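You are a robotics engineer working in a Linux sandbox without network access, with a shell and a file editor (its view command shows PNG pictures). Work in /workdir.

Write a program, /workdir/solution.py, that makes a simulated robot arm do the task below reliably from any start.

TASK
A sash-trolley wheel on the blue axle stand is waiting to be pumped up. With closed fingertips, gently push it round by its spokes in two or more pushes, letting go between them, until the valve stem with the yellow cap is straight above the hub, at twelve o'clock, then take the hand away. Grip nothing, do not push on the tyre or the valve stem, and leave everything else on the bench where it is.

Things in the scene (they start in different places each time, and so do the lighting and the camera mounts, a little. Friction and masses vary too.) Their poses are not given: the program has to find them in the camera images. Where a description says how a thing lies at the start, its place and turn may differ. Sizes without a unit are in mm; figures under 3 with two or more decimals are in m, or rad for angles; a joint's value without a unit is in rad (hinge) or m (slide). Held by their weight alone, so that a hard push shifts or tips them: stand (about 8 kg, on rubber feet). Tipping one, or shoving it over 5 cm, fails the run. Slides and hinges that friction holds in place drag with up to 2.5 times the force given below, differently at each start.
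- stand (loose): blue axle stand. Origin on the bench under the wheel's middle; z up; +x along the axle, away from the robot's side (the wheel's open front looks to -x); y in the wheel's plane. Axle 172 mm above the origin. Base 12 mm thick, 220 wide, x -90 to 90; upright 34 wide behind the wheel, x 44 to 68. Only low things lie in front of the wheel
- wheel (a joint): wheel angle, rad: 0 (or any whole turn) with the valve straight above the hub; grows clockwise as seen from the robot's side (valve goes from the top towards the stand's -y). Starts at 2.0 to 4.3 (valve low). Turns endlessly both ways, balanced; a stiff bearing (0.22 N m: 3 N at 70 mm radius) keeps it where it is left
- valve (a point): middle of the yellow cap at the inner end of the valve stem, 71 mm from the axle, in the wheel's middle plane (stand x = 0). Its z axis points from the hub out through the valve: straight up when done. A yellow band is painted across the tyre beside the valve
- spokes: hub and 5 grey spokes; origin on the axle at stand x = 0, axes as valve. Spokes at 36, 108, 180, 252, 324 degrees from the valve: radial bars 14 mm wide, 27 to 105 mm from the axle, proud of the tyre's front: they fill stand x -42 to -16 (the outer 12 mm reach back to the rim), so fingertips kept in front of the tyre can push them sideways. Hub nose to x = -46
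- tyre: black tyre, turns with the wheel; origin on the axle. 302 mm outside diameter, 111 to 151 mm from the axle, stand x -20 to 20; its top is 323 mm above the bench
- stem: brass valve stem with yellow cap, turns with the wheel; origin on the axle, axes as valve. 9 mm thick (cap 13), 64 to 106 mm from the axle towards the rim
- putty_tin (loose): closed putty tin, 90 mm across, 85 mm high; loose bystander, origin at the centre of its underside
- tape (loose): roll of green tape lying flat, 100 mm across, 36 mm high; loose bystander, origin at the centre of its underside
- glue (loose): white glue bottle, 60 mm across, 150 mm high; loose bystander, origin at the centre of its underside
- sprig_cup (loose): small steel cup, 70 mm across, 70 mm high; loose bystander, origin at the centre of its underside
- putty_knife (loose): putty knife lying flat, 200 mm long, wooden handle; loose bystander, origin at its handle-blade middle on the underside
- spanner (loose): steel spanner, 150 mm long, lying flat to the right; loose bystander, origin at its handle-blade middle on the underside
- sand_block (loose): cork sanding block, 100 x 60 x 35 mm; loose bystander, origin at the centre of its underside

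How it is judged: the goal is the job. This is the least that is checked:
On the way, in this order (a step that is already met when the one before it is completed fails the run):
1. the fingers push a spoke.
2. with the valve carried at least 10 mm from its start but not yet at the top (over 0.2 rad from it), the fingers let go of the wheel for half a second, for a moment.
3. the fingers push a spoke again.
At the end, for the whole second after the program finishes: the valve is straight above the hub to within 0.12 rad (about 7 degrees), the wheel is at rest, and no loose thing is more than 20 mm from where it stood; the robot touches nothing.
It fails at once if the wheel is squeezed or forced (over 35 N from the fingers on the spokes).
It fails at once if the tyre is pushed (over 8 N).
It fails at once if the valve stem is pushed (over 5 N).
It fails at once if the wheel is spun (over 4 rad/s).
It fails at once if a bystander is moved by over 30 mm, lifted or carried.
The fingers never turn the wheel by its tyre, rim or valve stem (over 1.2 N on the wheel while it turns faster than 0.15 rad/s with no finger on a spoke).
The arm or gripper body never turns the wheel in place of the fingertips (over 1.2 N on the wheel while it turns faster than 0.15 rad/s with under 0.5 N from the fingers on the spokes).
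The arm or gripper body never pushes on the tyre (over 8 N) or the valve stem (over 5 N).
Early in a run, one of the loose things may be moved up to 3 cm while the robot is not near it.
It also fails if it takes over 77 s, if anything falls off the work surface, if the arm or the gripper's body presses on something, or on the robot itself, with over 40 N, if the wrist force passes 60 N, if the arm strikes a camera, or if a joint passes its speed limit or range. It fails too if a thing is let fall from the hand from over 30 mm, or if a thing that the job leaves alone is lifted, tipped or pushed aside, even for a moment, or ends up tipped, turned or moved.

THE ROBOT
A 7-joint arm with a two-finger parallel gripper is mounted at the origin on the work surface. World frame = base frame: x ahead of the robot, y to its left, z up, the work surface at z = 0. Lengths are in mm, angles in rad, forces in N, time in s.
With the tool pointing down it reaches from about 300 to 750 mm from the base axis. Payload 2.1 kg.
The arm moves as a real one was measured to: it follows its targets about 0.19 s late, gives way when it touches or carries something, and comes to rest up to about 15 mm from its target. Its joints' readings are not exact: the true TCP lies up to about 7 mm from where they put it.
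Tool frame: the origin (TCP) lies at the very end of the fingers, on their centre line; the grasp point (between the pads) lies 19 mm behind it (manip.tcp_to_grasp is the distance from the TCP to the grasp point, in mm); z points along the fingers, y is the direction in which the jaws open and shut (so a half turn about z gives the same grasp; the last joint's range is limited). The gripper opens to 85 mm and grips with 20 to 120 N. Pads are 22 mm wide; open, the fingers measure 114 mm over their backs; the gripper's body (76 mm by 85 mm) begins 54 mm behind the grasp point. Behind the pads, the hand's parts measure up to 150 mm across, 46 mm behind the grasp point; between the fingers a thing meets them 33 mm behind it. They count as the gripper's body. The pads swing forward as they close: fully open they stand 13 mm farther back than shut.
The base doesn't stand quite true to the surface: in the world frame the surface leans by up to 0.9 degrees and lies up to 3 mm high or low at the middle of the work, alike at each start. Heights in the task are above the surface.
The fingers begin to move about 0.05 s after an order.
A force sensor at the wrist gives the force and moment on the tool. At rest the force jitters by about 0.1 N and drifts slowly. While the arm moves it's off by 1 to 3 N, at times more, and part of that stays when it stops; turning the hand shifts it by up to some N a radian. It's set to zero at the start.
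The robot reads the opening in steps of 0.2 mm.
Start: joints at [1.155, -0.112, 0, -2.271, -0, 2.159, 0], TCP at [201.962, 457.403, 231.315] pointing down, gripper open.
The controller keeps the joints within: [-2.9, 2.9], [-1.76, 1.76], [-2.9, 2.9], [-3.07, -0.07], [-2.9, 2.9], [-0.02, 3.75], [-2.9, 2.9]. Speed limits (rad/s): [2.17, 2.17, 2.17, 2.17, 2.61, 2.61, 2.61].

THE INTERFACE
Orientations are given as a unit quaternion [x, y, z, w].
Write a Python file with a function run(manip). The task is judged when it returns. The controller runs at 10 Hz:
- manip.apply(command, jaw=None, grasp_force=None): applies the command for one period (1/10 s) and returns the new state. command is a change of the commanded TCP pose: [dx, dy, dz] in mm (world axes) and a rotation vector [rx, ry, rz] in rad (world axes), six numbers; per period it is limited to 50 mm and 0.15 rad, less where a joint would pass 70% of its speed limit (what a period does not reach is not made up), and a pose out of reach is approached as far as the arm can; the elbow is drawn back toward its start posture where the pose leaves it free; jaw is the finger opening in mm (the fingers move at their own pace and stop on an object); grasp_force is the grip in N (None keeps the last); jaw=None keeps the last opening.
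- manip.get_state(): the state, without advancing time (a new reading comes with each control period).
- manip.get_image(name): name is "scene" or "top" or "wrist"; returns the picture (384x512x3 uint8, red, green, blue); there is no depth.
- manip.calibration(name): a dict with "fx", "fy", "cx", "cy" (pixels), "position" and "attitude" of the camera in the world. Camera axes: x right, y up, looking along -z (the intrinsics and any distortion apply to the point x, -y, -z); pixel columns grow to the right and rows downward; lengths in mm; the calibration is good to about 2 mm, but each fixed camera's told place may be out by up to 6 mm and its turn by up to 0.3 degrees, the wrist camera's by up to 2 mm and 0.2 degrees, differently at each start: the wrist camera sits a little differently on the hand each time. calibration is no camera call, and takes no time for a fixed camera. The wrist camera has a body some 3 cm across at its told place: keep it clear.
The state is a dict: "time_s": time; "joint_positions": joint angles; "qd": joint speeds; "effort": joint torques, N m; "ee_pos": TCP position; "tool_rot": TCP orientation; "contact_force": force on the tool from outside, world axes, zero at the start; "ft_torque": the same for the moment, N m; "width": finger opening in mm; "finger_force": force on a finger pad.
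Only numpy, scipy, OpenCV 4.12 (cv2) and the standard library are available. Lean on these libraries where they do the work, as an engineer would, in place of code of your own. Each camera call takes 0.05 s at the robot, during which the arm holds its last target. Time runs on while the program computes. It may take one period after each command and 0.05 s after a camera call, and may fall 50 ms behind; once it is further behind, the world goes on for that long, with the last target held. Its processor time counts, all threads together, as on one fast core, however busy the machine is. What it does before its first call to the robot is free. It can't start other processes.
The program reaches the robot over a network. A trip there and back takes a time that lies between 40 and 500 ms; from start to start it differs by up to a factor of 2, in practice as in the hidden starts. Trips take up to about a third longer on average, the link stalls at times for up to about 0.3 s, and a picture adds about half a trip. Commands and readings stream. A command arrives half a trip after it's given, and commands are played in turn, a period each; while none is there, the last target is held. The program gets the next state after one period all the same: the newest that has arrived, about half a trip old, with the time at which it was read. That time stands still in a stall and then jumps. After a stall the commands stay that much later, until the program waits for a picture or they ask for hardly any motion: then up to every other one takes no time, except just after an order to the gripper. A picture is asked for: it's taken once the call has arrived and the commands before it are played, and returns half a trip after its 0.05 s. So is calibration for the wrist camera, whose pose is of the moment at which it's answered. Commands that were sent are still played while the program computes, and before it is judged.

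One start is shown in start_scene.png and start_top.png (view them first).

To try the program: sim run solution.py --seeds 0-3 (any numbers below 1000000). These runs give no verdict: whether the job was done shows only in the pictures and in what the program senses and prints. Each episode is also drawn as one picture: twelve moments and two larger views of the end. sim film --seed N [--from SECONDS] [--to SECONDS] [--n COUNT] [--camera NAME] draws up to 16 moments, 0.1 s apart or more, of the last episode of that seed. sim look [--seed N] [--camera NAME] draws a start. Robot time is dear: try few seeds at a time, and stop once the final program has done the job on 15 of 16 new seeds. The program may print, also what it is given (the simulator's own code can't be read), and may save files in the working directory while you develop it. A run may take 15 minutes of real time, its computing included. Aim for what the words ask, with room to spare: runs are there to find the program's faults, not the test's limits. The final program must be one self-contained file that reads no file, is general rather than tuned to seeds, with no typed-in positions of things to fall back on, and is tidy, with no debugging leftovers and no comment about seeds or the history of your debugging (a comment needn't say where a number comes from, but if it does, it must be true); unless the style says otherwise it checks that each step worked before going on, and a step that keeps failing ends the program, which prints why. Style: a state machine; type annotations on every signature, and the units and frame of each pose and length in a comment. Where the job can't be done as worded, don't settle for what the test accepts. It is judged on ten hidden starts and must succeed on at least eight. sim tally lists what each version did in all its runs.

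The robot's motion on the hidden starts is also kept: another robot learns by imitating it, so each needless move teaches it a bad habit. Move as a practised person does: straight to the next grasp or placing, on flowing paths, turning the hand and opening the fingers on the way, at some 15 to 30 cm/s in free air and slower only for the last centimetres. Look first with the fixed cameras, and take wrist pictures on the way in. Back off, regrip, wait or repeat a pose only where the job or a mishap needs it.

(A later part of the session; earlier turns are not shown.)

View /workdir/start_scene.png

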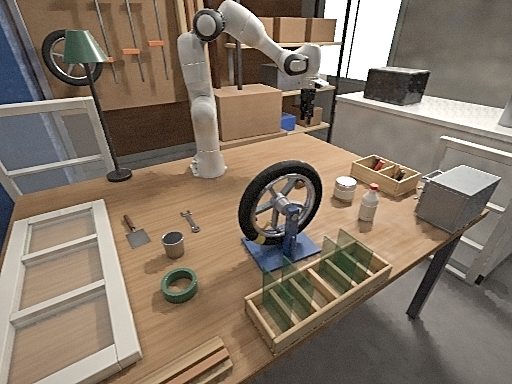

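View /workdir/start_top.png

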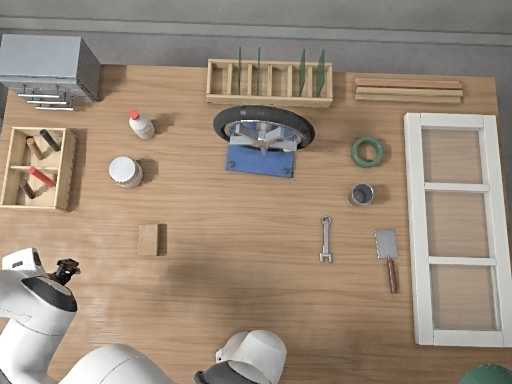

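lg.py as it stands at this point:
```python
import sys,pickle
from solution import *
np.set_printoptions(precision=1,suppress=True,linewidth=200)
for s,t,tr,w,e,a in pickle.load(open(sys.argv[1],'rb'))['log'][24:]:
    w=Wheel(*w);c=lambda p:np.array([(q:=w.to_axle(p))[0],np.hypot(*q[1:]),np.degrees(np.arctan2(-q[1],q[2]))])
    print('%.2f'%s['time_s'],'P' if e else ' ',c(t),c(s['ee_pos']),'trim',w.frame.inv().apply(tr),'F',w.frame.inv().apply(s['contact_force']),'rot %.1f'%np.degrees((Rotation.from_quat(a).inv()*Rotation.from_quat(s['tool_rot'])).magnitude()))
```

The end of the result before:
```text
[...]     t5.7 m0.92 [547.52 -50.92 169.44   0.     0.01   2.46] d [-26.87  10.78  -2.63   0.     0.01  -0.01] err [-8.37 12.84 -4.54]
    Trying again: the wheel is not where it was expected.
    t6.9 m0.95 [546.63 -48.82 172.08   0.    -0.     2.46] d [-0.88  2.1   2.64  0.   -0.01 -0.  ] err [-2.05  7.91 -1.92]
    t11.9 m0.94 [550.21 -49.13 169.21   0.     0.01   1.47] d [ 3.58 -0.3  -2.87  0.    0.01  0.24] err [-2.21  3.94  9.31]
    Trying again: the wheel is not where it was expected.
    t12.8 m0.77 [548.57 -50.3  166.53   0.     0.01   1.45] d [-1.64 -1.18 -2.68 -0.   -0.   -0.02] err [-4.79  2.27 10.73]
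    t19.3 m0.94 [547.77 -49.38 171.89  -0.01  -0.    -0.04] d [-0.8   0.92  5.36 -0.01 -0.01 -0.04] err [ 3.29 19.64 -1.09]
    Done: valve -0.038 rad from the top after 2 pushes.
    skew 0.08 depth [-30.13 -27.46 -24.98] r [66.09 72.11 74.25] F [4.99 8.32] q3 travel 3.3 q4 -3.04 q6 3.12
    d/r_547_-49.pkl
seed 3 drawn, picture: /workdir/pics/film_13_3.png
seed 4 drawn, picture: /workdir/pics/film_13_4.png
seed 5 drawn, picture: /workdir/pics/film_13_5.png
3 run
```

```bash
cd /workdir; python3 lg.py d/r_660_-37.pkl | head -185; python3 - <<'E'
import pickle,numpy as np
np.set_printoptions(precision=2,suppress=True,linewidth=200)
for f in('637_-9','547_-49'):
  for l in pickle.load(open(f'd/r_{f}.pkl','rb'))['log'][:48:2]:print(l[0]['time_s'],l[0]['joint_positions'],l[0]['qd'],l[0]['ee_pos']-l[1])
E
```

```bash
cd /workdir; python3 lg.py d/r_637_-9.pkl | tail -n +20
```

View /workdir/pics/film_13_3.png

```text
2.93   [-125.  110.    0.] [-178.8  110.    -2.7] trim [0. 0. 0.] F [-1.7  2.4  0. ] rot 6.4
3.04   [-125.  110.    0.] [-157.2  109.7    0.1] trim [0. 0. 0.] F [-0.2  1.7 -1.2] rot 4.0
3.12   [-125.  110.    0.] [-145.6  108.9    1.3] trim [0. 0. 0.] F [-0.4  2.1  0. ] rot 2.9
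3.23   [-125.  110.    0.] [-135.4  107.3    1.8] trim [0. 0. 0.] F [ 0.1  2.6 -0.5] rot 2.2
3.33   [-125.  110.    0.] [-131.8  105.7    1.3] trim [0. 0. 0.] F [-0.4  2.5 -0.2] rot 2.1
3.76   [-148.5  107.6    6.5] [-155.4  103.8    7.2] trim [0. 0. 0.] F [-0.8  2.5 -0.4] rot 1.8
3.85   [-145.   103.7    8.4] [-155.4  103.8    7.2] trim [0. 0. 0.] F [-0.7  2.4 -0.4] rot 1.8
3.96   [-138.6   96.7   12.1] [-155.3  103.7    7.2] trim [0. 0. 0.] F [-1.1  2.5 -0.3] rot 3.1
3.97   [-130.5   88.7   17.6] [-155.3  103.6    7.3] trim [0. 0. 0.] F [-1.   2.5 -0.3] rot 5.1
3.97   [-122.2   81.4   24.3] [-155.3  103.6    7.3] trim [0. 0. 0.] F [-1.   2.5 -0.3] rot 7.4
4.25   [-113.8   75.5   32.3] [-148.4   96.    12.6] trim [0. 0. 0.] F [-0.7  2.  -1. ] rot 7.7
4.34   [-105.4   71.2   41.5] [-146.3   93.6   13.8] trim [0. 0. 0.] F [-0.9  2.4 -0.6] rot 9.5
4.45   [-97.1  69.   51.4] [-142.6   90.1   16.8] trim [0. 0. 0.] F [-1.3  2.1 -0.1] rot 10.4
4.56   [-89.1  68.8  61.3] [-136.    85.2   22.6] trim [0. 0. 0.] F [-1.8  2.9 -0.9] rot 10.4
4.65   [-82.6  70.2  69.2] [-128.9   81.    29.4] trim [0. 0. 0.] F [-0.5  2.6 -0.5] rot 10.2
4.76   [-79.1  71.5  73.2] [-119.9   76.8   38.6] trim [0. 0. 0.] F [-0.3  2.  -0.1] rot 9.1
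4.86   [-78.   72.   74.5] [-111.5   74.3   47.7] trim [0. 0. 0.] F [-0.8  3.   0.4] rot 7.8
4.95   [-78.   72.   74.5] [-104.    73.4   56. ] trim [0. 0. 0.] F [-1.3  2.2 -0.7] rot 6.0
5.06   [-78.   72.   74.5] [-95.8  73.7  64.9] trim [0. 0. 0.] F [-1.2  2.5 -1.4] rot 4.0
5.16   [-78.   72.   74.5] [-89.8  74.5  71.1] trim [0. 0. 0.] F [-0.7  2.5 -1.2] rot 2.6
5.24   [-78.   72.   74.5] [-86.   75.4  74.6] trim [0. 0. 0.] F [-0.4  2.4 -1.6] rot 1.8
5.35   [-78.   72.   74.5] [-83.2  74.7  76.9] trim [0. 0. 0.] F [-0.7  1.9 -1.2] rot 1.3
5.87 P [-75.7  71.3  75.6] [-82.   70.9  78.6] trim [1.  0.1 0.7] F [-0.8  2.3 -1. ] rot 1.4
5.97 P [-71.8  71.4  75.4] [-82.   71.   78.6] trim [2.  0.2 1.5] F [-0.9  2.2 -1. ] rot 1.6
6.08 P [-64.7  71.5  75.2] [-81.3  71.3  78.2] trim [3.  0.3 2.2] F [-1.1  2.3 -1. ] rot 1.9
6.17 P [-56.1  71.6  74.8] [-79.3  71.9  77.3] trim [3.9 0.4 2.8] F [-1.2  2.5 -1.2] rot 2.2
6.28 P [-47.2  71.7  74.5] [-74.9  72.7  75.8] trim [4.4 0.6 3.2] F [-1.4  1.9 -0.8] rot 2.3
6.38 P [-38.7  71.8  74. ] [-67.4  73.7  74.2] trim [4.4 0.9 3.2] F [-0.7  2.2 -0.9] rot 2.3
6.47 P [-32.2  71.9  72.7] [-59.4  74.6  73. ] trim [4.4 1.3 2.8] F [-0.9  1.7 -1.1] rot 2.2
6.58 P [-29.   71.9  70.3] [-50.2  75.2  72.2] trim [4.4 1.7 2.2] F [-1.   2.5 -1.1] rot 2.1
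6.68 P [-28.1  71.9  67. ] [-41.1  75.2  71.8] trim [4.5 2.2 1.4] F [-0.9  1.9 -0.8] rot 1.9
6.77 P [-28.   71.8  63.4] [-35.5  74.5  71.5] trim [4.5 2.7 0.6] F [-0.6  2.2 -1.2] rot 2.0
6.88 P [-28.   71.8  59.3] [-30.9  72.8  70.4] trim [4.6 3.1 0. ] F [-0.4  2.3 -1.3] rot 2.2
6.97 P [-28.   71.7  54.4] [-28.8  70.8  68.3] trim [ 4.7  3.2 -0.2] F [-0.1  2.2 -1.1] rot 2.6
7.08 P [-28.   71.7  49. ] [-28.   69.2  65.4] trim [ 4.8  3.  -0.1] F [-0.4  0.3 -2.9] rot 3.1
7.17 P [-28.   71.7  43.5] [-28.1  69.2  65.3] trim [4.8 2.5 0.1] F [-0.4  0.4 -3.6] rot 3.7
7.28 P [-28.   71.7  37.9] [-28.   68.9  64.4] trim [4.8 2.  0.3] F [-0.5  0.  -4.2] rot 4.4
7.38 P [-28.   71.7  32.4] [-27.8  67.7  61.9] trim [4.8 1.6 0.8] F [-2.  -1.  -3.8] rot 4.8
7.47 P [-28.   71.7  26.8] [-27.7  66.   58.1] trim [4.8 1.2 1.7] F [-2.9 -1.1 -2.7] rot 5.0
7.58 P [-28.   71.7  21.2] [-27.7  63.8  52.4] trim [4.7 0.7 3.1] F [-3.4 -1.4 -2.9] rot 4.9
7.68 P [-28.   71.7  15.6] [-27.9  61.7  46.3] trim [4.7 0.  4.6] F [-2.  -0.3 -3.8] rot 4.9
7.77 P [-28.   71.7  10.1] [-27.9  60.6  41.3] trim [ 4.6 -0.9  6.1] F [-0.4 -0.3 -5.2] rot 5.0
7.88 P [-28.   71.7   4.5] [-27.8  60.1  35.5] trim [ 4.6 -1.7  7.6] F [-0.6 -0.3 -5.4] rot 4.9
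7.97 P [-28.   71.7  -1.1] [-27.5  60.4  30.1] trim [ 4.6 -2.4  9.1] F [-1.5 -1.  -5.7] rot 4.8
8.07 P [-28.   71.7  -6.6] [-27.1  61.4  24.6] trim [ 4.5 -2.8 10.6] F [-1.  -1.7 -5.1] rot 4.6
8.18 P [-28.   71.7 -12. ] [-26.6  63.2  19. ] trim [ 4.3 -2.9 12.1] F [-0.7 -2.  -4.4] rot 4.3
8.28 P [-28.   71.8 -16.3] [-26.2  65.7  13.3] trim [ 4.  -2.6 13.6] F [-0.7 -1.3 -3.9] rot 3.9
8.38 P [-28.   72.  -18.7] [-26.1  68.7   7.9] trim [ 3.7 -2.1 14.9] F [-0.8 -1.5 -3.6] rot 3.3
8.48 P [-28.   72.  -19.6] [-26.1  71.6   2.6] trim [ 3.3 -1.4 15.6] F [-1.  -1.7 -2.8] rot 2.7
8.57   [-28.4  71.6 -18.4] [-26.2  73.3  -1. ] trim [ 3.3 -1.4 15.6] F [-0.8 -1.9 -3.1] rot 2.2
8.68   [-29.4  70.7 -15.2] [-26.2  74.9  -4. ] trim [ 3.3 -1.4 15.6] F [-0.4 -1.1 -2.5] rot 1.7
8.78   [-31.3  69.7  -9.5] [-26.2  75.9  -5.5] trim [ 3.3 -1.4 15.6] F [-0.4 -0.7 -2.1] rot 1.1
8.88   [-33.6  69.4  -2.7] [-26.1  76.3  -5.6] trim [ 3.3 -1.4 15.6] F [-1.  -0.1 -1.5] rot 0.6
8.98   [-36.9  70.1   3.9] [-26.   76.3  -5.4] trim [ 3.3 -1.4 15.6] F [-1.1  1.  -1.1] rot 0.6
9.08   [-43.2  71.2   8.6] [-25.7  76.6  -5. ] trim [ 3.3 -1.4 15.6] F [-0.9  2.5 -0.6] rot 0.8
9.16   [-54.   71.7  10.9] [-25.2  77.5  -4. ] trim [ 3.3 -1.4 15.6] F [-0.8  2.8 -0.5] rot 1.1
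9.28   [-66.   70.8  12.8] [-25.7  78.5  -0.2] trim [ 3.3 -1.4 15.6] F [ 0.1  2.3 -0.6] rot 1.6
9.38   [-74.3  68.   17.8] [-30.1  79.1   3.9] trim [ 3.3 -1.4 15.6] F [-0.3  2.3 -0.5] rot 2.2
9.47   [-77.4  64.3  27.6] [-36.8  79.3   6.2] trim [ 3.3 -1.4 15.6] F [-0.2  2.5 -0.6] rot 3.1
9.58   [-78.   62.5  40.6] [-48.7  78.7   8.9] trim [ 3.3 -1.4 15.6] F [-0.7  2.5  0.1] rot 4.1
9.67   [-78.   64.1  53.6] [-56.7  76.9  12. ] trim [ 3.3 -1.4 15.6] F [-1.2  2.9  0.2] rot 5.1
9.78   [-78.   67.8  63.7] [-64.5  72.5  20. ] trim [ 3.3 -1.4 15.6] F [-0.9  2.2  0.2] rot 5.1
9.88   [-78.   70.8  68.9] [-68.6  68.7  30.1] trim [ 3.3 -1.4 15.6] F [-1.7  1.7  0. ] rot 4.4
9.98   [-78.   72.   70.7] [-70.3  67.9  42.4] trim [ 3.3 -1.4 15.6] F [-0.5  1.3 -0.5] rot 3.1
10.07   [-78.   72.   70.7] [-70.8  70.1  51.4] trim [ 3.3 -1.4 15.6] F [-0.8  1.3 -1.1] rot 2.0
10.17   [-78.   72.   70.7] [-71.   73.5  58.2] trim [ 3.3 -1.4 15.6] F [-0.6  1.8 -0.8] rot 1.3
10.28   [-78.   72.   70.7] [-71.1  75.6  61.4] trim [ 3.3 -1.4 15.6] F [-0.8  1.7 -0.8] rot 1.0
10.65   [-81.   71.5  71.1] [-74.5  76.1  60.8] trim [ 3.2 -1.4 15.6] F [-1.   2.  -0.7] rot 1.0
10.75   [-80.3  71.   75.6] [-74.5  76.1  60.8] trim [ 3.2 -1.4 15.6] F [-1.   2.3 -0.8] rot 1.6
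10.86   [-79.1  71.1  82.2] [-74.5  76.1  61.1] trim [ 3.2 -1.4 15.6] F [-0.9  2.4 -0.4] rot 2.4
10.95   [-78.3  71.7  86.7] [-74.7  76.1  62.2] trim [ 3.2 -1.4 15.6] F [-0.7  2.6 -0.4] rot 2.8
11.05   [-78.   72.   88.3] [-75.2  75.9  64.5] trim [ 3.2 -1.4 15.6] F [-1.3  2.6 -0.1] rot 2.5
11.15   [-78.   72.   88.3] [-75.1  75.9  68.2] trim [ 3.2 -1.4 15.6] F [-0.6  2.2 -0.5] rot 1.6
11.50 P [-75.8  71.3  85.7] [-73.3  75.7  73.8] trim [ 2.5 -1.1 14.1] F [-0.6  2.4 -0.9] rot 0.4
11.59 P [-72.9  71.3  85.8] [-73.3  75.6  73.8] trim [ 1.8 -0.7 12.6] F [-1.   2.2 -0.7] rot 0.3
11.70 P [-66.6  71.4  86. ] [-73.3  75.3  73.7] trim [ 1.1 -0.4 11.1] F [-1.   2.3 -0.9] rot 0.2
11.79 P [-58.3  71.5  86.3] [-73.4  74.7  74. ] trim [ 0.6 -0.2  9.6] F [-0.8  2.3 -0.5] rot 0.6
11.91 P [-49.4  71.7  86.6] [-73.   74.3  75.5] trim [ 0.5 -0.   8.1] F [-1.2  2.1 -0.3] rot 1.1
12.01 P [-40.7  71.8  86.8] [-71.1  74.6  77.5] trim [0.4 0.1 6.6] F [-1.1  1.9 -0.6] rot 1.6
12.11 P [-33.5  71.9  86.3] [-66.   75.2  79.1] trim [0.3 0.5 5.1] F [-1.2  2.  -0.8] rot 1.9
12.20 P [-29.5  71.9  84.5] [-59.2  75.5  80.2] trim [0.1 1.  3.6] F [-1.   2.3 -0.8] rot 2.1
12.30 P [-28.2  71.9  81.4] [-51.   75.6  81.4] trim [0.  1.6 2.1] F [-1.1  1.7 -1. ] rot 2.2
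12.41 P [-28.   71.8  77.8] [-43.1  75.3  82.6] trim [0.  2.2 0.7] F [-0.4  2.  -1. ] rot 2.5
12.49 P [-28.   71.8  73.8] [-38.7  74.7  82.8] trim [ 0.   2.8 -0.4] F [-0.4  1.7 -1.1] rot 2.7
12.61 P [-28.   71.7  69.1] [-35.2  73.7  82.4] trim [ 0.2  3.3 -1.4] F [-0.8  2.5 -1. ] rot 3.0
12.69 P [-28.   71.7  63.8] [-33.7  73.3  81.2] trim [ 0.6  3.6 -2.4] F [-0.8  2.4 -0.9] rot 3.4
12.81 P [-28.   71.6  58.2] [-32.1  72.4  78.7] trim [ 1.6  3.8 -2.8] F [-0.5  2.  -0.8] rot 3.7
12.90 P [-28.   71.6  52.6] [-31.2  70.8  76. ] trim [ 2.4  3.9 -2.8] F [-0.7  1.9 -0.6] rot 4.0
12.99 P [-28.   71.6  47.1] [-30.6  69.4  73.9] trim [ 3.1  3.8 -2.8] F [-0.8 -0.1 -3. ] rot 4.3
13.11 P [-28.   71.6  41.5] [-30.5  69.2  73.5] trim [ 3.6  3.3 -2.6] F [-1.4 -0.7 -4.4] rot 4.9
13.20 P [-28.   71.6  35.9] [-30.2  68.5  72.3] trim [ 4.1  3.2 -1.4] F [-3.  -1.5 -3.4] rot 5.3
13.31 P [-28.   71.6  30.4] [-30.   67.1  69.1] trim [4.5 3.4 0.1] F [-4.8 -2.7 -2.3] rot 5.5
13.39 P [-28.   71.6  24.8] [-30.   65.7  65.4] trim [4.9 3.7 1.6] F [-5.2 -2.8 -2.7] rot 5.6
13.49 P [-28.   71.6  19.2] [-29.9  63.6  59.3] trim [5.3 4.3 3.1] F [-5.3 -2.8 -2.6] rot 5.6
13.61 P [-28.   71.6  13.6] [-30.1  61.   50. ] trim [5.7 4.7 4.6] F [-4.7 -1.  -4. ] rot 5.4
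13.71 P [-28.   71.6   8.1] [-30.   59.   41.3] trim [6.1 4.6 6.1] F [-2.2 -0.2 -6.2] rot 5.2
13.81 P [-28.   71.6   2.5] [-29.5  58.8  33.8] trim [6.5 3.9 7.6] F [-1.5 -1.  -5.7] rot 5.1
13.88 P [-28.   71.7  -2.9] [-28.7  59.7  28.5] trim [6.8 3.2 9.1] F [-1.8 -1.  -5.4] rot 5.1
14.01 P [-28.   71.8  -7.8] [-27.1  62.4  20.5] trim [ 6.9  2.9 10.6] F [-2.  -1.3 -3.8] rot 4.5
14.10 P [-28.   71.9 -11.4] [-26.1  64.6  15.1] trim [ 6.8  2.6 12.1] F [-1.4 -1.  -4.4] rot 4.2
14.20 P [-28.   71.9 -13.9] [-25.2  67.3   9.7] trim [ 6.4  2.6 13.5] F [-1.  -2.1 -3.5] rot 3.6
14.30 P [-28.   71.9 -16. ] [-24.5  69.8   4.9] trim [ 5.8  2.8 14.5] F [-1.2 -1.7 -3.6] rot 3.1
14.38 P [-28.   71.9 -18. ] [-24.2  71.7   1.5] trim [ 5.1  3.4 14.9] F [-1.  -1.7 -2.6] rot 2.9
14.50 P [-28.   72.  -19.8] [-24.   73.8  -2.2] trim [ 4.4  4.5 14.8] F [-0.6 -2.  -2.1] rot 2.6
14.60 P [-28.   72.  -21.2] [-24.   75.   -4.4] trim [ 3.6  5.8 14.3] F [-0.4 -2.2 -2.5] rot 2.4
14.70 P [-28.   72.  -21.9] [-24.   75.6  -6.3] trim [ 3.   7.2 13.5] F [-0.5 -2.3 -2.6] rot 2.3
14.80 P [-28.  72. -22.] [-24.1  75.7  -8. ] trim [ 2.5  8.7 12.4] F [ 0.4 -2.5 -2.1] rot 2.2
14.91 P [-28.  72. -22.] [-24.2  75.5 -10.1] trim [ 2.  10.1 11.2] F [ 0.6 -2.3 -2.8] rot 2.0
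15.00 P [-28.  72. -22.] [-24.3  75.4 -11.9] trim [ 1.5 11.6 10. ] F [ 0.5 -2.2 -2.2] rot 1.9
15.10 P [-28.  72. -22.] [-24.5  75.3 -13.7] trim [ 0.9 13.1  8.8] F [ 0.6 -2.  -1.8] rot 1.9
15.21 P [-28.  72. -22.] [-24.7  75.2 -15.4] trim [ 0.4 14.5  7.6] F [ 0.9 -1.8 -1.7] rot 1.8
15.31 P [-28.  72. -22.] [-24.8  75.1 -16.8] trim [-0.3 15.9  6.5] F [ 1.2 -1.8 -1.7] rot 1.8
15.40 P [-28.  72. -22.] [-24.9  74.8 -18. ] trim [-0.9 16.9  5.5] F [ 1.1 -2.2 -1.1] rot 1.7
15.49 P [-28.  72. -22.] [-25.   74.7 -19.2] trim [-1.6 17.7  4.6] F [ 1.1 -1.8 -1. ] rot 1.7
15.60 P [-28.  72. -22.] [-25.2  74.5 -20.6] trim [-2.2 18.2  3.8] F [ 1.2 -1.7 -0.5] rot 1.7
15.71 P [-28.  72. -22.] [-25.5  74.6 -22. ] trim [-2.7 18.4  3.2] F [ 1.6 -2.  -0.5] rot 1.6
15.80   [-29.   71.9 -21.2] [-25.9  74.7 -23. ] trim [-2.7 18.4  3.2] F [ 1.4 -1.4 -0.3] rot 1.5
15.91   [-32.2  71.8 -19. ] [-26.4  74.8 -24.1] trim [-2.7 18.4  3.2] F [ 1.6 -1.3 -0.3] rot 1.4
15.98   [-39.2  71.8 -16. ] [-26.7  74.9 -24.5] trim [-2.7 18.4  3.2] F [ 1.5 -1.2 -0.4] rot 1.3
16.11   [-50.4  72.  -14. ] [-27.1  75.2 -24.8] trim [-2.7 18.4  3.2] F [ 1.1 -1.4 -0.6] rot 1.4
16.20   [-64.2  72.3 -13. ] [-27.4  75.3 -24.9] trim [-2.7 18.4  3.2] F [ 1.3 -1.4 -0.3] rot 1.9
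16.31   [-78.6  73.4 -11.4] [-28.8  75.7 -25. ] trim [-2.7 18.4  3.2] F [ 2.9 -1.   0.3] rot 2.5
16.40   [-92.5  75.8  -8.4] [-33.3  76.2 -25.1] trim [-2.7 18.4  3.2] F [ 3.  -0.5  1. ] rot 2.9
16.49   [-105.7   79.2   -4.9] [-42.2  76.5 -25.8] trim [-2.7 18.4  3.2] F [ 0.6  1.3 -1.1] rot 2.9
16.61   [-116.5   82.4   -2.1] [-61.9  77.1 -29.5] trim [-2.7 18.4  3.2] F [ 0.8  2.  -1.3] rot 2.0
16.70   [-122.8   84.3   -0.5] [-78.   78.2 -30.4] trim [-2.7 18.4  3.2] F [-0.2  3.1 -1.2] rot 1.4
16.80   [-125.   85.   -0.] [-93.1  79.6 -28.2] trim [-2.7 18.4  3.2] F [-1.2  2.6 -0.2] rot 1.0
16.90   [-125.   85.   -0.] [-105.1   81.3  -24.4] trim [-2.7 18.4  3.2] F [-1.4  2.3 -0.1] rot 0.6
16.98   [-125.   85.   -0.] [-112.5   83.2  -21.2] trim [-2.7 18.4  3.2] F [-1.3  1.8  0. ] rot 0.4
17.10   [-125.   85.   -0.] [-119.3   85.6  -18.2] trim [-2.7 18.4  3.2] F [-1.1  1.7 -0.5] rot 0.2
17.18   [-125.   85.   -0.] [-122.2   86.6  -17.3] trim [-2.7 18.4  3.2] F [-1.3  2.1 -0.3] rot 0.3
17.59   [-124.3   81.     1.1] [-124.9   81.9  -16.1] trim [-2.8 18.4  3.2] F [-0.8  2.5 -0.6] rot 0.4
17.68   [-119.    79.9    1.4] [-124.9   81.9  -16. ] trim [-2.8 18.4  3.2] F [-0.8  2.5 -0.4] rot 0.7
17.79   [-108.4   77.9    2. ] [-124.7   81.8  -15.9] trim [-2.8 18.4  3.2] F [-0.9  2.7 -0.6] rot 1.3
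17.90   [-95.5  75.4   2.8] [-123.5   81.5  -14.9] trim [-2.8 18.4  3.2] F [-1.6  2.9 -0.9] rot 2.0
17.99   [-84.9  73.3   3.5] [-120.5   80.6  -12.6] trim [-2.8 18.4  3.2] F [-1.1  2.7 -0.8] rot 2.4
18.09   [-79.6  72.3   3.8] [-114.7   79.5   -9.5] trim [-2.8 18.4  3.2] F [-0.7  1.9 -0.3] rot 2.3
18.19   [-78.   72.    3.9] [-106.4   78.5   -7.5] trim [-2.8 18.4  3.2] F [-0.9  1.9 -0.6] rot 1.8
18.29   [-78.   72.    3.9] [-97.7  76.8  -6.5] trim [-2.8 18.4  3.2] F [-0.7  1.8 -1.5] rot 1.3
18.39   [-78.   72.    3.9] [-91.2  74.6  -6.2] trim [-2.8 18.4  3.2] F [-0.3  1.6 -0.7] rot 1.0
18.50   [-78.   72.    3.9] [-88.   72.7  -6.9] trim [-2.8 18.4  3.2] F [-0.8  2.1 -0.8] rot 0.9
18.85 P [-76.9  71.6   4. ] [-86.8  71.5  -8.2] trim [-2.  17.   3.4] F [-1.   2.1 -0.5] rot 1.0
18.97 P [-73.4  71.6   4. ] [-86.8  71.5  -8.2] trim [-1.4 15.6  3.5] F [-0.9  2.1 -0.5] rot 1.1
19.06 P [-66.5  71.7   4. ] [-86.6  71.7  -8.3] trim [-0.8 14.2  3.6] F [-1.1  2.4 -0.8] rot 1.4
19.15 P [-58.   71.8   4.1] [-85.2  72.2  -7.8] trim [-0.3 12.7  3.7] F [-1.1  2.5 -0.5] rot 1.6
19.26 P [-49.   71.8   4.2] [-81.2  73.   -6.3] trim [ 0.2 11.2  3.7] F [-1.2  1.9 -0.9] rot 1.7
19.34 P [-40.4  71.9   4.4] [-76.1  73.8  -4.8] trim [0.2 9.4 3.5] F [-1.2  2.3 -0.2] rot 1.8
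19.46 P [-33.3  71.9   5.1] [-66.7  74.9  -2.6] trim [0.  7.4 3. ] F [-1.8  2.4 -0.9] rot 1.6
19.55 P [-29.4  71.9   7. ] [-58.2  75.4  -0.8] trim [0.  5.8 2.4] F [-1.1  2.3 -0.8] rot 1.4
19.66 P [-28.2  71.9   9.6] [-48.6  75.2   1.2] trim [0.1 4.5 1.6] F [-0.8  2.1 -0.4] rot 1.0
19.75 P [-28.   71.9  11.9] [-41.7  74.2   3.2] trim [0.1 3.8 0.9] F [-0.8  2.2 -0.8] rot 0.7
19.86 P [-28.  72.  14.] [-36.1  72.5   6.2] trim [0.1 3.5 0.4] F [-0.6  2.2 -0.7] rot 0.5
19.96 P [-28.   72.   15.9] [-33.3  71.    9. ] trim [0.1 3.9 0.3] F [-0.7  2.1 -0.8] rot 0.4
20.07 P [-28.   72.   17.4] [-31.4  70.6  11.1] trim [0.6 4.5 0.6] F [-0.7  2.1 -0.6] rot 0.3
20.16 P [-28.   72.   18.2] [-30.4  70.5  12.2] trim [1.2 4.6 0.9] F [-0.8  2.3 -0.3] rot 0.3
20.26 P [-28.   72.   18.4] [-29.7  70.6  13. ] trim [1.7 4.5 1.2] F [-0.8  2.4 -0.6] rot 0.4
20.36 P [-28.   72.   18.4] [-29.2  70.7  13.6] trim [2.  4.4 1.4] F [-0.8  2.1 -0.5] rot 0.4
20.46 P [-28.   72.   18.4] [-28.7  70.9  14.2] trim [2.3 4.3 1.7] F [-0.8  2.5 -0.5] rot 0.4
20.57 P [-28.   72.   18.4] [-28.3  71.1  14.6] trim [2.4 3.8 1.8] F [-0.7  2.3 -0.7] rot 0.4
20.66 P [-28.   72.   18.4] [-28.1  71.2  14.8] trim [2.5 3.1 1.7] F [-0.9  2.3 -0.6] rot 0.4
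20.77 P [-28.   72.   18.4] [-27.8  71.4  15. ] trim [2.5 2.3 1.7] F [-0.9  2.2 -0.8] rot 0.4
20.87 P [-28.   72.   18.4] [-27.5  71.5  15.1] trim [2.5 1.4 1.5] F [-0.7  2.2 -0.6] rot 0.3
20.96 P [-28.   72.   18.4] [-27.1  71.8  15.3] trim [2.4 0.6 1.4] F [-1.2  2.3 -0.5] rot 0.3
21.05 P [-28.   72.   18.4] [-26.6  72.1  15.5] trim [ 2.2 -0.2  1.2] F [-1.   2.2 -0.7] rot 0.2
21.15 P [-28.   72.   18.4] [-26.   72.4  15.9] trim [ 1.9 -0.9  1. ] F [-1.2  2.1 -0.3] rot 0.2
21.27 P [-28.   72.   18.4] [-25.3  72.7  16.4] trim [ 1.5 -1.5  0.7] F [-1.2  2.3 -0.5] rot 0.3
21.37 P [-28.   72.   18.4] [-25.1  72.6  17. ] trim [ 1.  -1.9  0.4] F [-1.3  2.7 -0.5] rot 0.4
21.47 P [-28.   72.   18.4] [-25.2  72.4  17. ] trim [ 0.4 -2.2  0.2] F [-1.   2.5  0.1] rot 0.5
21.56 P [-28.   72.   18.4] [-25.1  72.4  17. ] trim [-0.2 -2.6 -0. ] F [-1.5  2.5  0.5] rot 0.5
21.66 P [-28.   72.   18.4] [-25.2  72.3  17. ] trim [-0.7 -2.9 -0.2] F [-1.2  2.8  0.5] rot 0.6
21.76 P [-28.   72.   18.4] [-25.2  72.2  17. ] trim [-1.3 -3.2 -0.4] F [-1.   2.6  0.9] rot 0.6
21.86 P [-28.   72.   18.4] [-25.2  72.1  17. ] trim [-1.8 -3.6 -0.5] F [-1.   3.   0.9] rot 0.6
21.96 P [-28.   72.   18.4] [-25.3  72.1  17. ] trim [-2.4 -3.9 -0.7] F [-0.7  2.9  1.4] rot 0.6
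22.04 P [-28.   72.   18.4] [-25.3  72.   17. ] trim [-2.9 -4.2 -0.8] F [-0.6  3.   1.4] rot 0.6
22.15 P [-28.   72.   18.4] [-25.3  72.   17. ] trim [-3.5 -4.6 -0.9] F [-0.4  3.   1.6] rot 0.6
22.27 P [-28.   72.   18.4] [-25.4  71.9  17. ] trim [-4.  -4.9 -1. ] F [-0.1  3.2  1.6] rot 0.6
22.36   [-29.   71.9  17.5] [-25.4  72.   17. ] trim [-4.  -4.9 -1. ] F [0.3 3.4 1.6] rot 0.7
22.46   [-31.9  71.8  15.1] [-25.5  72.   17. ] trim [-4.  -4.9 -1. ] F [0.6 3.7 1.3] rot 1.1
22.57   [-38.2  71.8  11.7] [-25.5  72.   17. ] trim [-4.  -4.9 -1. ] F [0.7 3.5 1.1] rot 1.7
22.66   [-48.7  71.9   9.3] [-25.6  71.9  17. ] trim [-4.  -4.9 -1. ] F [0.4 3.4 1.1] rot 2.4
22.76   [-62.3  72.3   8.3] [-26.7  71.2  16.7] trim [-4.  -4.9 -1. ] F [-0.3  2.2  0.6] rot 2.9
22.86   [-76.8  73.4   7.3] [-31.7  68.   15.8] trim [-4.  -4.9 -1. ] F [-0.5  1.5 -0.6] rot 3.2
22.96   [-91.2  75.8   5.5] [-41.   64.1  13.7] trim [-4.  -4.9 -1. ] F [ 0.1  2.3 -1.1] rot 3.6
23.05   [-104.8   79.3    3.2] [-52.1  62.1  10.8] trim [-4.  -4.9 -1. ] F [-0.6  2.4 -0.6] rot 4.1
23.16   [-116.2   82.4    1.4] [-67.1  62.1   7.7] trim [-4.  -4.9 -1. ] F [-0.6  2.5 -1. ] rot 4.2
0.5333 [ 1.15 -0.11 -0.   -2.27 -0.    2.16  0.  ] [ 0. -0.  0. -0.  0.  0.  0.] [-2.23  3.81 -0.73]
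0.725 [ 1.15 -0.11 -0.   -2.27 -0.    2.16 -0.  ] [ 0.   -0.   -0.03 -0.01  0.    0.    0.  ] [-17.86  31.    -5.97]
0.9333 [ 1.14 -0.14 -0.02 -2.31  0.    2.21 -0.02] [-0.12 -0.33 -0.15 -0.44 -0.    0.42 -0.27] [-30.83  64.94 -14.48]
1.1333 [ 1.11 -0.25 -0.06 -2.44 -0.02  2.31 -0.09] [-0.26 -0.71 -0.24 -0.76 -0.17  0.57 -0.37] [-27.23  77.05 -16.1 ]
1.3333 [ 1.05 -0.4  -0.11 -2.59 -0.06  2.42 -0.16] [-0.34 -0.78 -0.18 -0.77 -0.27  0.53 -0.27] [-23.12  74.54 -12.58]
1.5333 [ 0.97 -0.55 -0.14 -2.74 -0.12  2.53 -0.2 ] [-0.46 -0.71 -0.14 -0.69 -0.34  0.51 -0.21] [-24.74  72.   -10.81]
1.7333 [ 0.86 -0.68 -0.16 -2.86 -0.2   2.62 -0.24] [-0.56 -0.59 -0.13 -0.56 -0.39  0.47 -0.17] [-26.53  69.39 -10.32]
1.9333 [ 0.74 -0.78 -0.19 -2.96 -0.28  2.72 -0.27] [-0.63 -0.43 -0.14 -0.43 -0.51  0.46 -0.08] [-28.42  67.37  -9.41]
2.125 [ 0.65 -0.85 -0.27 -3.03 -0.49  2.79 -0.23] [-0.25 -0.26 -0.75 -0.18 -1.58  0.21  0.61] [-29.83  63.62  -9.01]
2.3333 [ 0.61 -0.88 -0.43 -3.04 -0.81  2.83 -0.08] [-0.35 -0.03 -0.5  -0.03 -1.21  0.33  0.58] [-34.67  67.44  -7.22]
2.5167 [ 0.49 -0.87 -0.46 -3.05 -0.97  2.92 -0.  ] [-0.87  0.18  0.01 -0.01 -0.73  0.63  0.33] [-40.87  74.69  -0.36]
2.725 [ 0.26 -0.8  -0.4  -3.04 -1.12  3.08  0.09] [-1.32  0.48  0.58  0.11 -0.68  0.85  0.59] [-46.74  69.88   5.06]
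2.9333 [-0.04 -0.69 -0.21 -3.   -1.2   3.25  0.19] [-1.53  0.52  1.17  0.23 -0.    0.77  0.29] [-50.77  66.86   8.98]
3.1333 [-0.33 -0.59  0.01 -2.95 -1.17  3.37  0.21] [-1.18  0.46  0.9   0.25  0.35  0.41  0.  ] [-40.75  46.02   5.4 ]
3.3333 [-0.47 -0.51  0.11 -2.91 -1.11  3.42  0.19] [-0.23  0.3   0.16  0.17  0.23  0.07 -0.15] [-24.39  21.49   0.06]
3.525 [-0.47 -0.48  0.12 -2.89 -1.08  3.42  0.17] [ 0.    0.08  0.    0.03  0.09  0.01 -0.09] [-17.72  17.42  -3.29]
4.0083 [-0.47 -0.47  0.12 -2.89 -1.05  3.42  0.15] [-0.    0.    0.02  0.    0.08  0.01 -0.06] [-22.37  20.1    3.46]
4.2 [-0.5  -0.46  0.16 -2.89 -0.99  3.44  0.11] [-0.39  0.14  0.47 -0.    0.48  0.27 -0.35] [-35.39  32.45  21.9 ]
4.4083 [-0.63 -0.4   0.31 -2.89 -0.84  3.52 -0.02] [-0.67  0.39  0.73  0.    0.82  0.32 -0.68] [-43.84  37.56  32.83]
4.6 [-0.73 -0.31  0.42 -2.88 -0.68  3.56 -0.15] [-0.33  0.55  0.43  0.15  0.77  0.13 -0.71] [-53.31  36.15  31.61]
4.8083 [-0.77 -0.19  0.48 -2.83 -0.53  3.58 -0.3 ] [-0.03  0.61  0.13  0.27  0.68  0.03 -0.68] [-52.02  34.39  30.31]
5.0083 [-0.77 -0.07  0.49 -2.77 -0.43  3.58 -0.41] [ 0.    0.57 -0.    0.31  0.32  0.02 -0.41] [-38.98  26.74  19.41]
5.1833 [-0.77  0.01  0.48 -2.73 -0.41  3.59 -0.44] [-0.    0.38 -0.04  0.22  0.    0.03 -0.02] [-25.36  22.57   5.72]
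5.4083 [-0.77  0.06  0.48 -2.7  -0.41  3.59 -0.45] [ 0.    0.08  0.    0.05 -0.    0.02 -0.  ] [-17.48  21.47  -2.18]
0.7 [ 1.15 -0.11 -0.   -2.27  0.    2.16 -0.  ] [ 0. -0. -0.  0. -0.  0.  0.] [-0.96  2.05 -0.38]
0.9 [ 1.16 -0.11 -0.   -2.27 -0.    2.16  0.  ] [ 0.   -0.   -0.01 -0.    0.    0.    0.  ] [-11.73  25.1   -4.66]
1.1 [ 1.15 -0.12 -0.01 -2.29  0.    2.18 -0.  ] [-0.08 -0.2  -0.1  -0.28  0.    0.26  0.  ] [-26.25  63.34 -13.46]
1.3083 [ 1.12 -0.21 -0.04 -2.4  -0.    2.26 -0.  ] [-0.25 -0.67 -0.19 -0.7  -0.09  0.46 -0.06] [-24.82  81.28 -17.37]
1.5083 [ 1.05 -0.37 -0.08 -2.55 -0.03  2.35 -0.01] [-0.35 -0.84 -0.17 -0.78 -0.19  0.42 -0.01] [-19.12  80.09 -13.61]
1.7083 [ 0.97 -0.54 -0.11 -2.7  -0.08  2.42 -0.01] [-0.45 -0.8  -0.11 -0.7  -0.22  0.35 -0.  ] [-19.53  76.23 -10.67]
1.9 [ 0.88 -0.68 -0.12 -2.82 -0.12  2.48 -0.01] [-0.53 -0.72 -0.1  -0.58 -0.24  0.28 -0.  ] [-22.33  75.46 -10.1 ]
2.1083 [ 0.76 -0.82 -0.14 -2.93 -0.17  2.54 -0.01] [-0.59 -0.59 -0.1  -0.45 -0.25  0.24  0.  ] [-24.19  72.93  -9.29]
2.3 [ 0.66 -0.92 -0.18 -3.   -0.27  2.57  0.01] [-0.33 -0.47 -0.56 -0.28 -1.2   0.07  0.59] [-25.37  70.8   -8.57]
2.5 [ 0.65 -1.   -0.36 -3.03 -0.58  2.58  0.19] [ 0.09 -0.37 -1.02 -0.1  -1.69 -0.01  0.99] [-26.36  70.51  -7.19]
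2.7083 [ 0.65 -1.07 -0.53 -3.04 -0.84  2.57  0.35] [-0.14 -0.19 -0.52 -0.01 -0.82 -0.    0.5 ] [-31.1   79.62  -6.05]
2.9083 [ 0.58 -1.08 -0.59 -3.04 -0.96  2.58  0.42] [-0.55  0.02 -0.18  0.   -0.47  0.2   0.26] [-37.43  83.73  -4.8 ]
3.1083 [ 0.46 -1.05 -0.62 -3.04 -1.05  2.64  0.47] [-0.52  0.26 -0.15  0.1  -0.41  0.33  0.27] [-39.98  74.75  -1.12]
3.3083 [ 0.38 -0.98 -0.65 -3.   -1.12  2.7   0.52] [-0.25  0.44 -0.14  0.26 -0.26  0.25  0.25] [-28.63  42.     1.03]
3.5 [ 0.36 -0.9  -0.67 -2.95 -1.15  2.73  0.56] [-0.01  0.31 -0.05  0.18 -0.07  0.1   0.12] [-16.04  17.98  -0.18]
3.6833 [ 0.36 -0.86 -0.67 -2.94 -1.15  2.74  0.57] [-0.    0.12  0.    0.04 -0.01  0.04  0.04] [-10.85  12.92  -3.02]
4.1833 [ 0.36 -0.85 -0.67 -2.93 -1.15  2.75  0.57] [-0.    0.    0.    0.   -0.01  0.    0.01] [-14.19  18.11   2.72]
4.3833 [ 0.36 -0.84 -0.68 -2.93 -1.18  2.76  0.59] [-0.04  0.14 -0.09  0.02 -0.25  0.2   0.14] [-23.87  32.77  21.4 ]
4.575 [ 0.33 -0.78 -0.7  -2.92 -1.27  2.84  0.64] [-0.25  0.52 -0.12  0.11 -0.72  0.58  0.48] [-30.48  41.02  36.06]
4.7833 [ 0.26 -0.64 -0.71 -2.87 -1.49  2.98  0.83] [-0.34  0.83 -0.    0.39 -1.54  0.7   1.4 ] [-32.57  39.    42.98]
4.9833 [ 0.27 -0.49 -0.75 -2.78 -1.83  3.06  1.15] [ 0.57  0.62 -0.62  0.51 -1.68  0.11  1.62] [-32.    32.7   33.12]
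5.1833 [ 0.47 -0.4  -0.94 -2.68 -2.08  3.06  1.39] [ 1.08  0.26 -1.01  0.37 -0.76 -0.05  0.67] [-21.75  22.     9.9 ]
5.375 [ 0.61 -0.38 -1.08 -2.64 -2.14  3.04  1.44] [ 0.42  0.01 -0.38  0.09 -0.   -0.09  0.  ] [-11.37  16.61  -0.1 ]
5.8667 [ 0.68 -0.39 -1.14 -2.63 -2.14  3.01  1.42] [ 0.02 -0.04 -0.03 -0.   -0.   -0.01 -0.03] [-5.13 11.21 -3.7 ]
Traceback (most recent call last):
  File "/workdir/lg.py", line 6, in <module>
    print('%.2f'%s['time_s'],'P' if e else ' ',c(t),c(s['ee_pos']),'trim',w.frame.inv().apply(tr),'F',w.frame.inv().apply(s['contact_force']),'rot %.1f'%np.degrees((Rotation.from_quat(a).inv()*Rotation.from_quat(s['tool_rot'])).magnitude()))
    ~~~~~^^^^^^^^^^^^^^^^^^^^^^^^^^^^^^^^^^^^^^^^^^^^^^^^^^^^^^^^^^^^^^^^^^^^^^^^^^^^^^^^^^^^^^^^^^^^^^^^^^^^^^^^^^^^^^^^^^^^^^^^^^^^^^^^^^^^^^^^^^^^^^^^^^^^^^^^^^^^^^^^^^^^^^^^^^^^^^^^^^^^^^^^^^^^^^^^^^^^^^^^^^^^^^^^^^^^^^^^^^^^^^^^^^^^^^^^
BrokenPipeError: [Errno 32] Broken pipe
```

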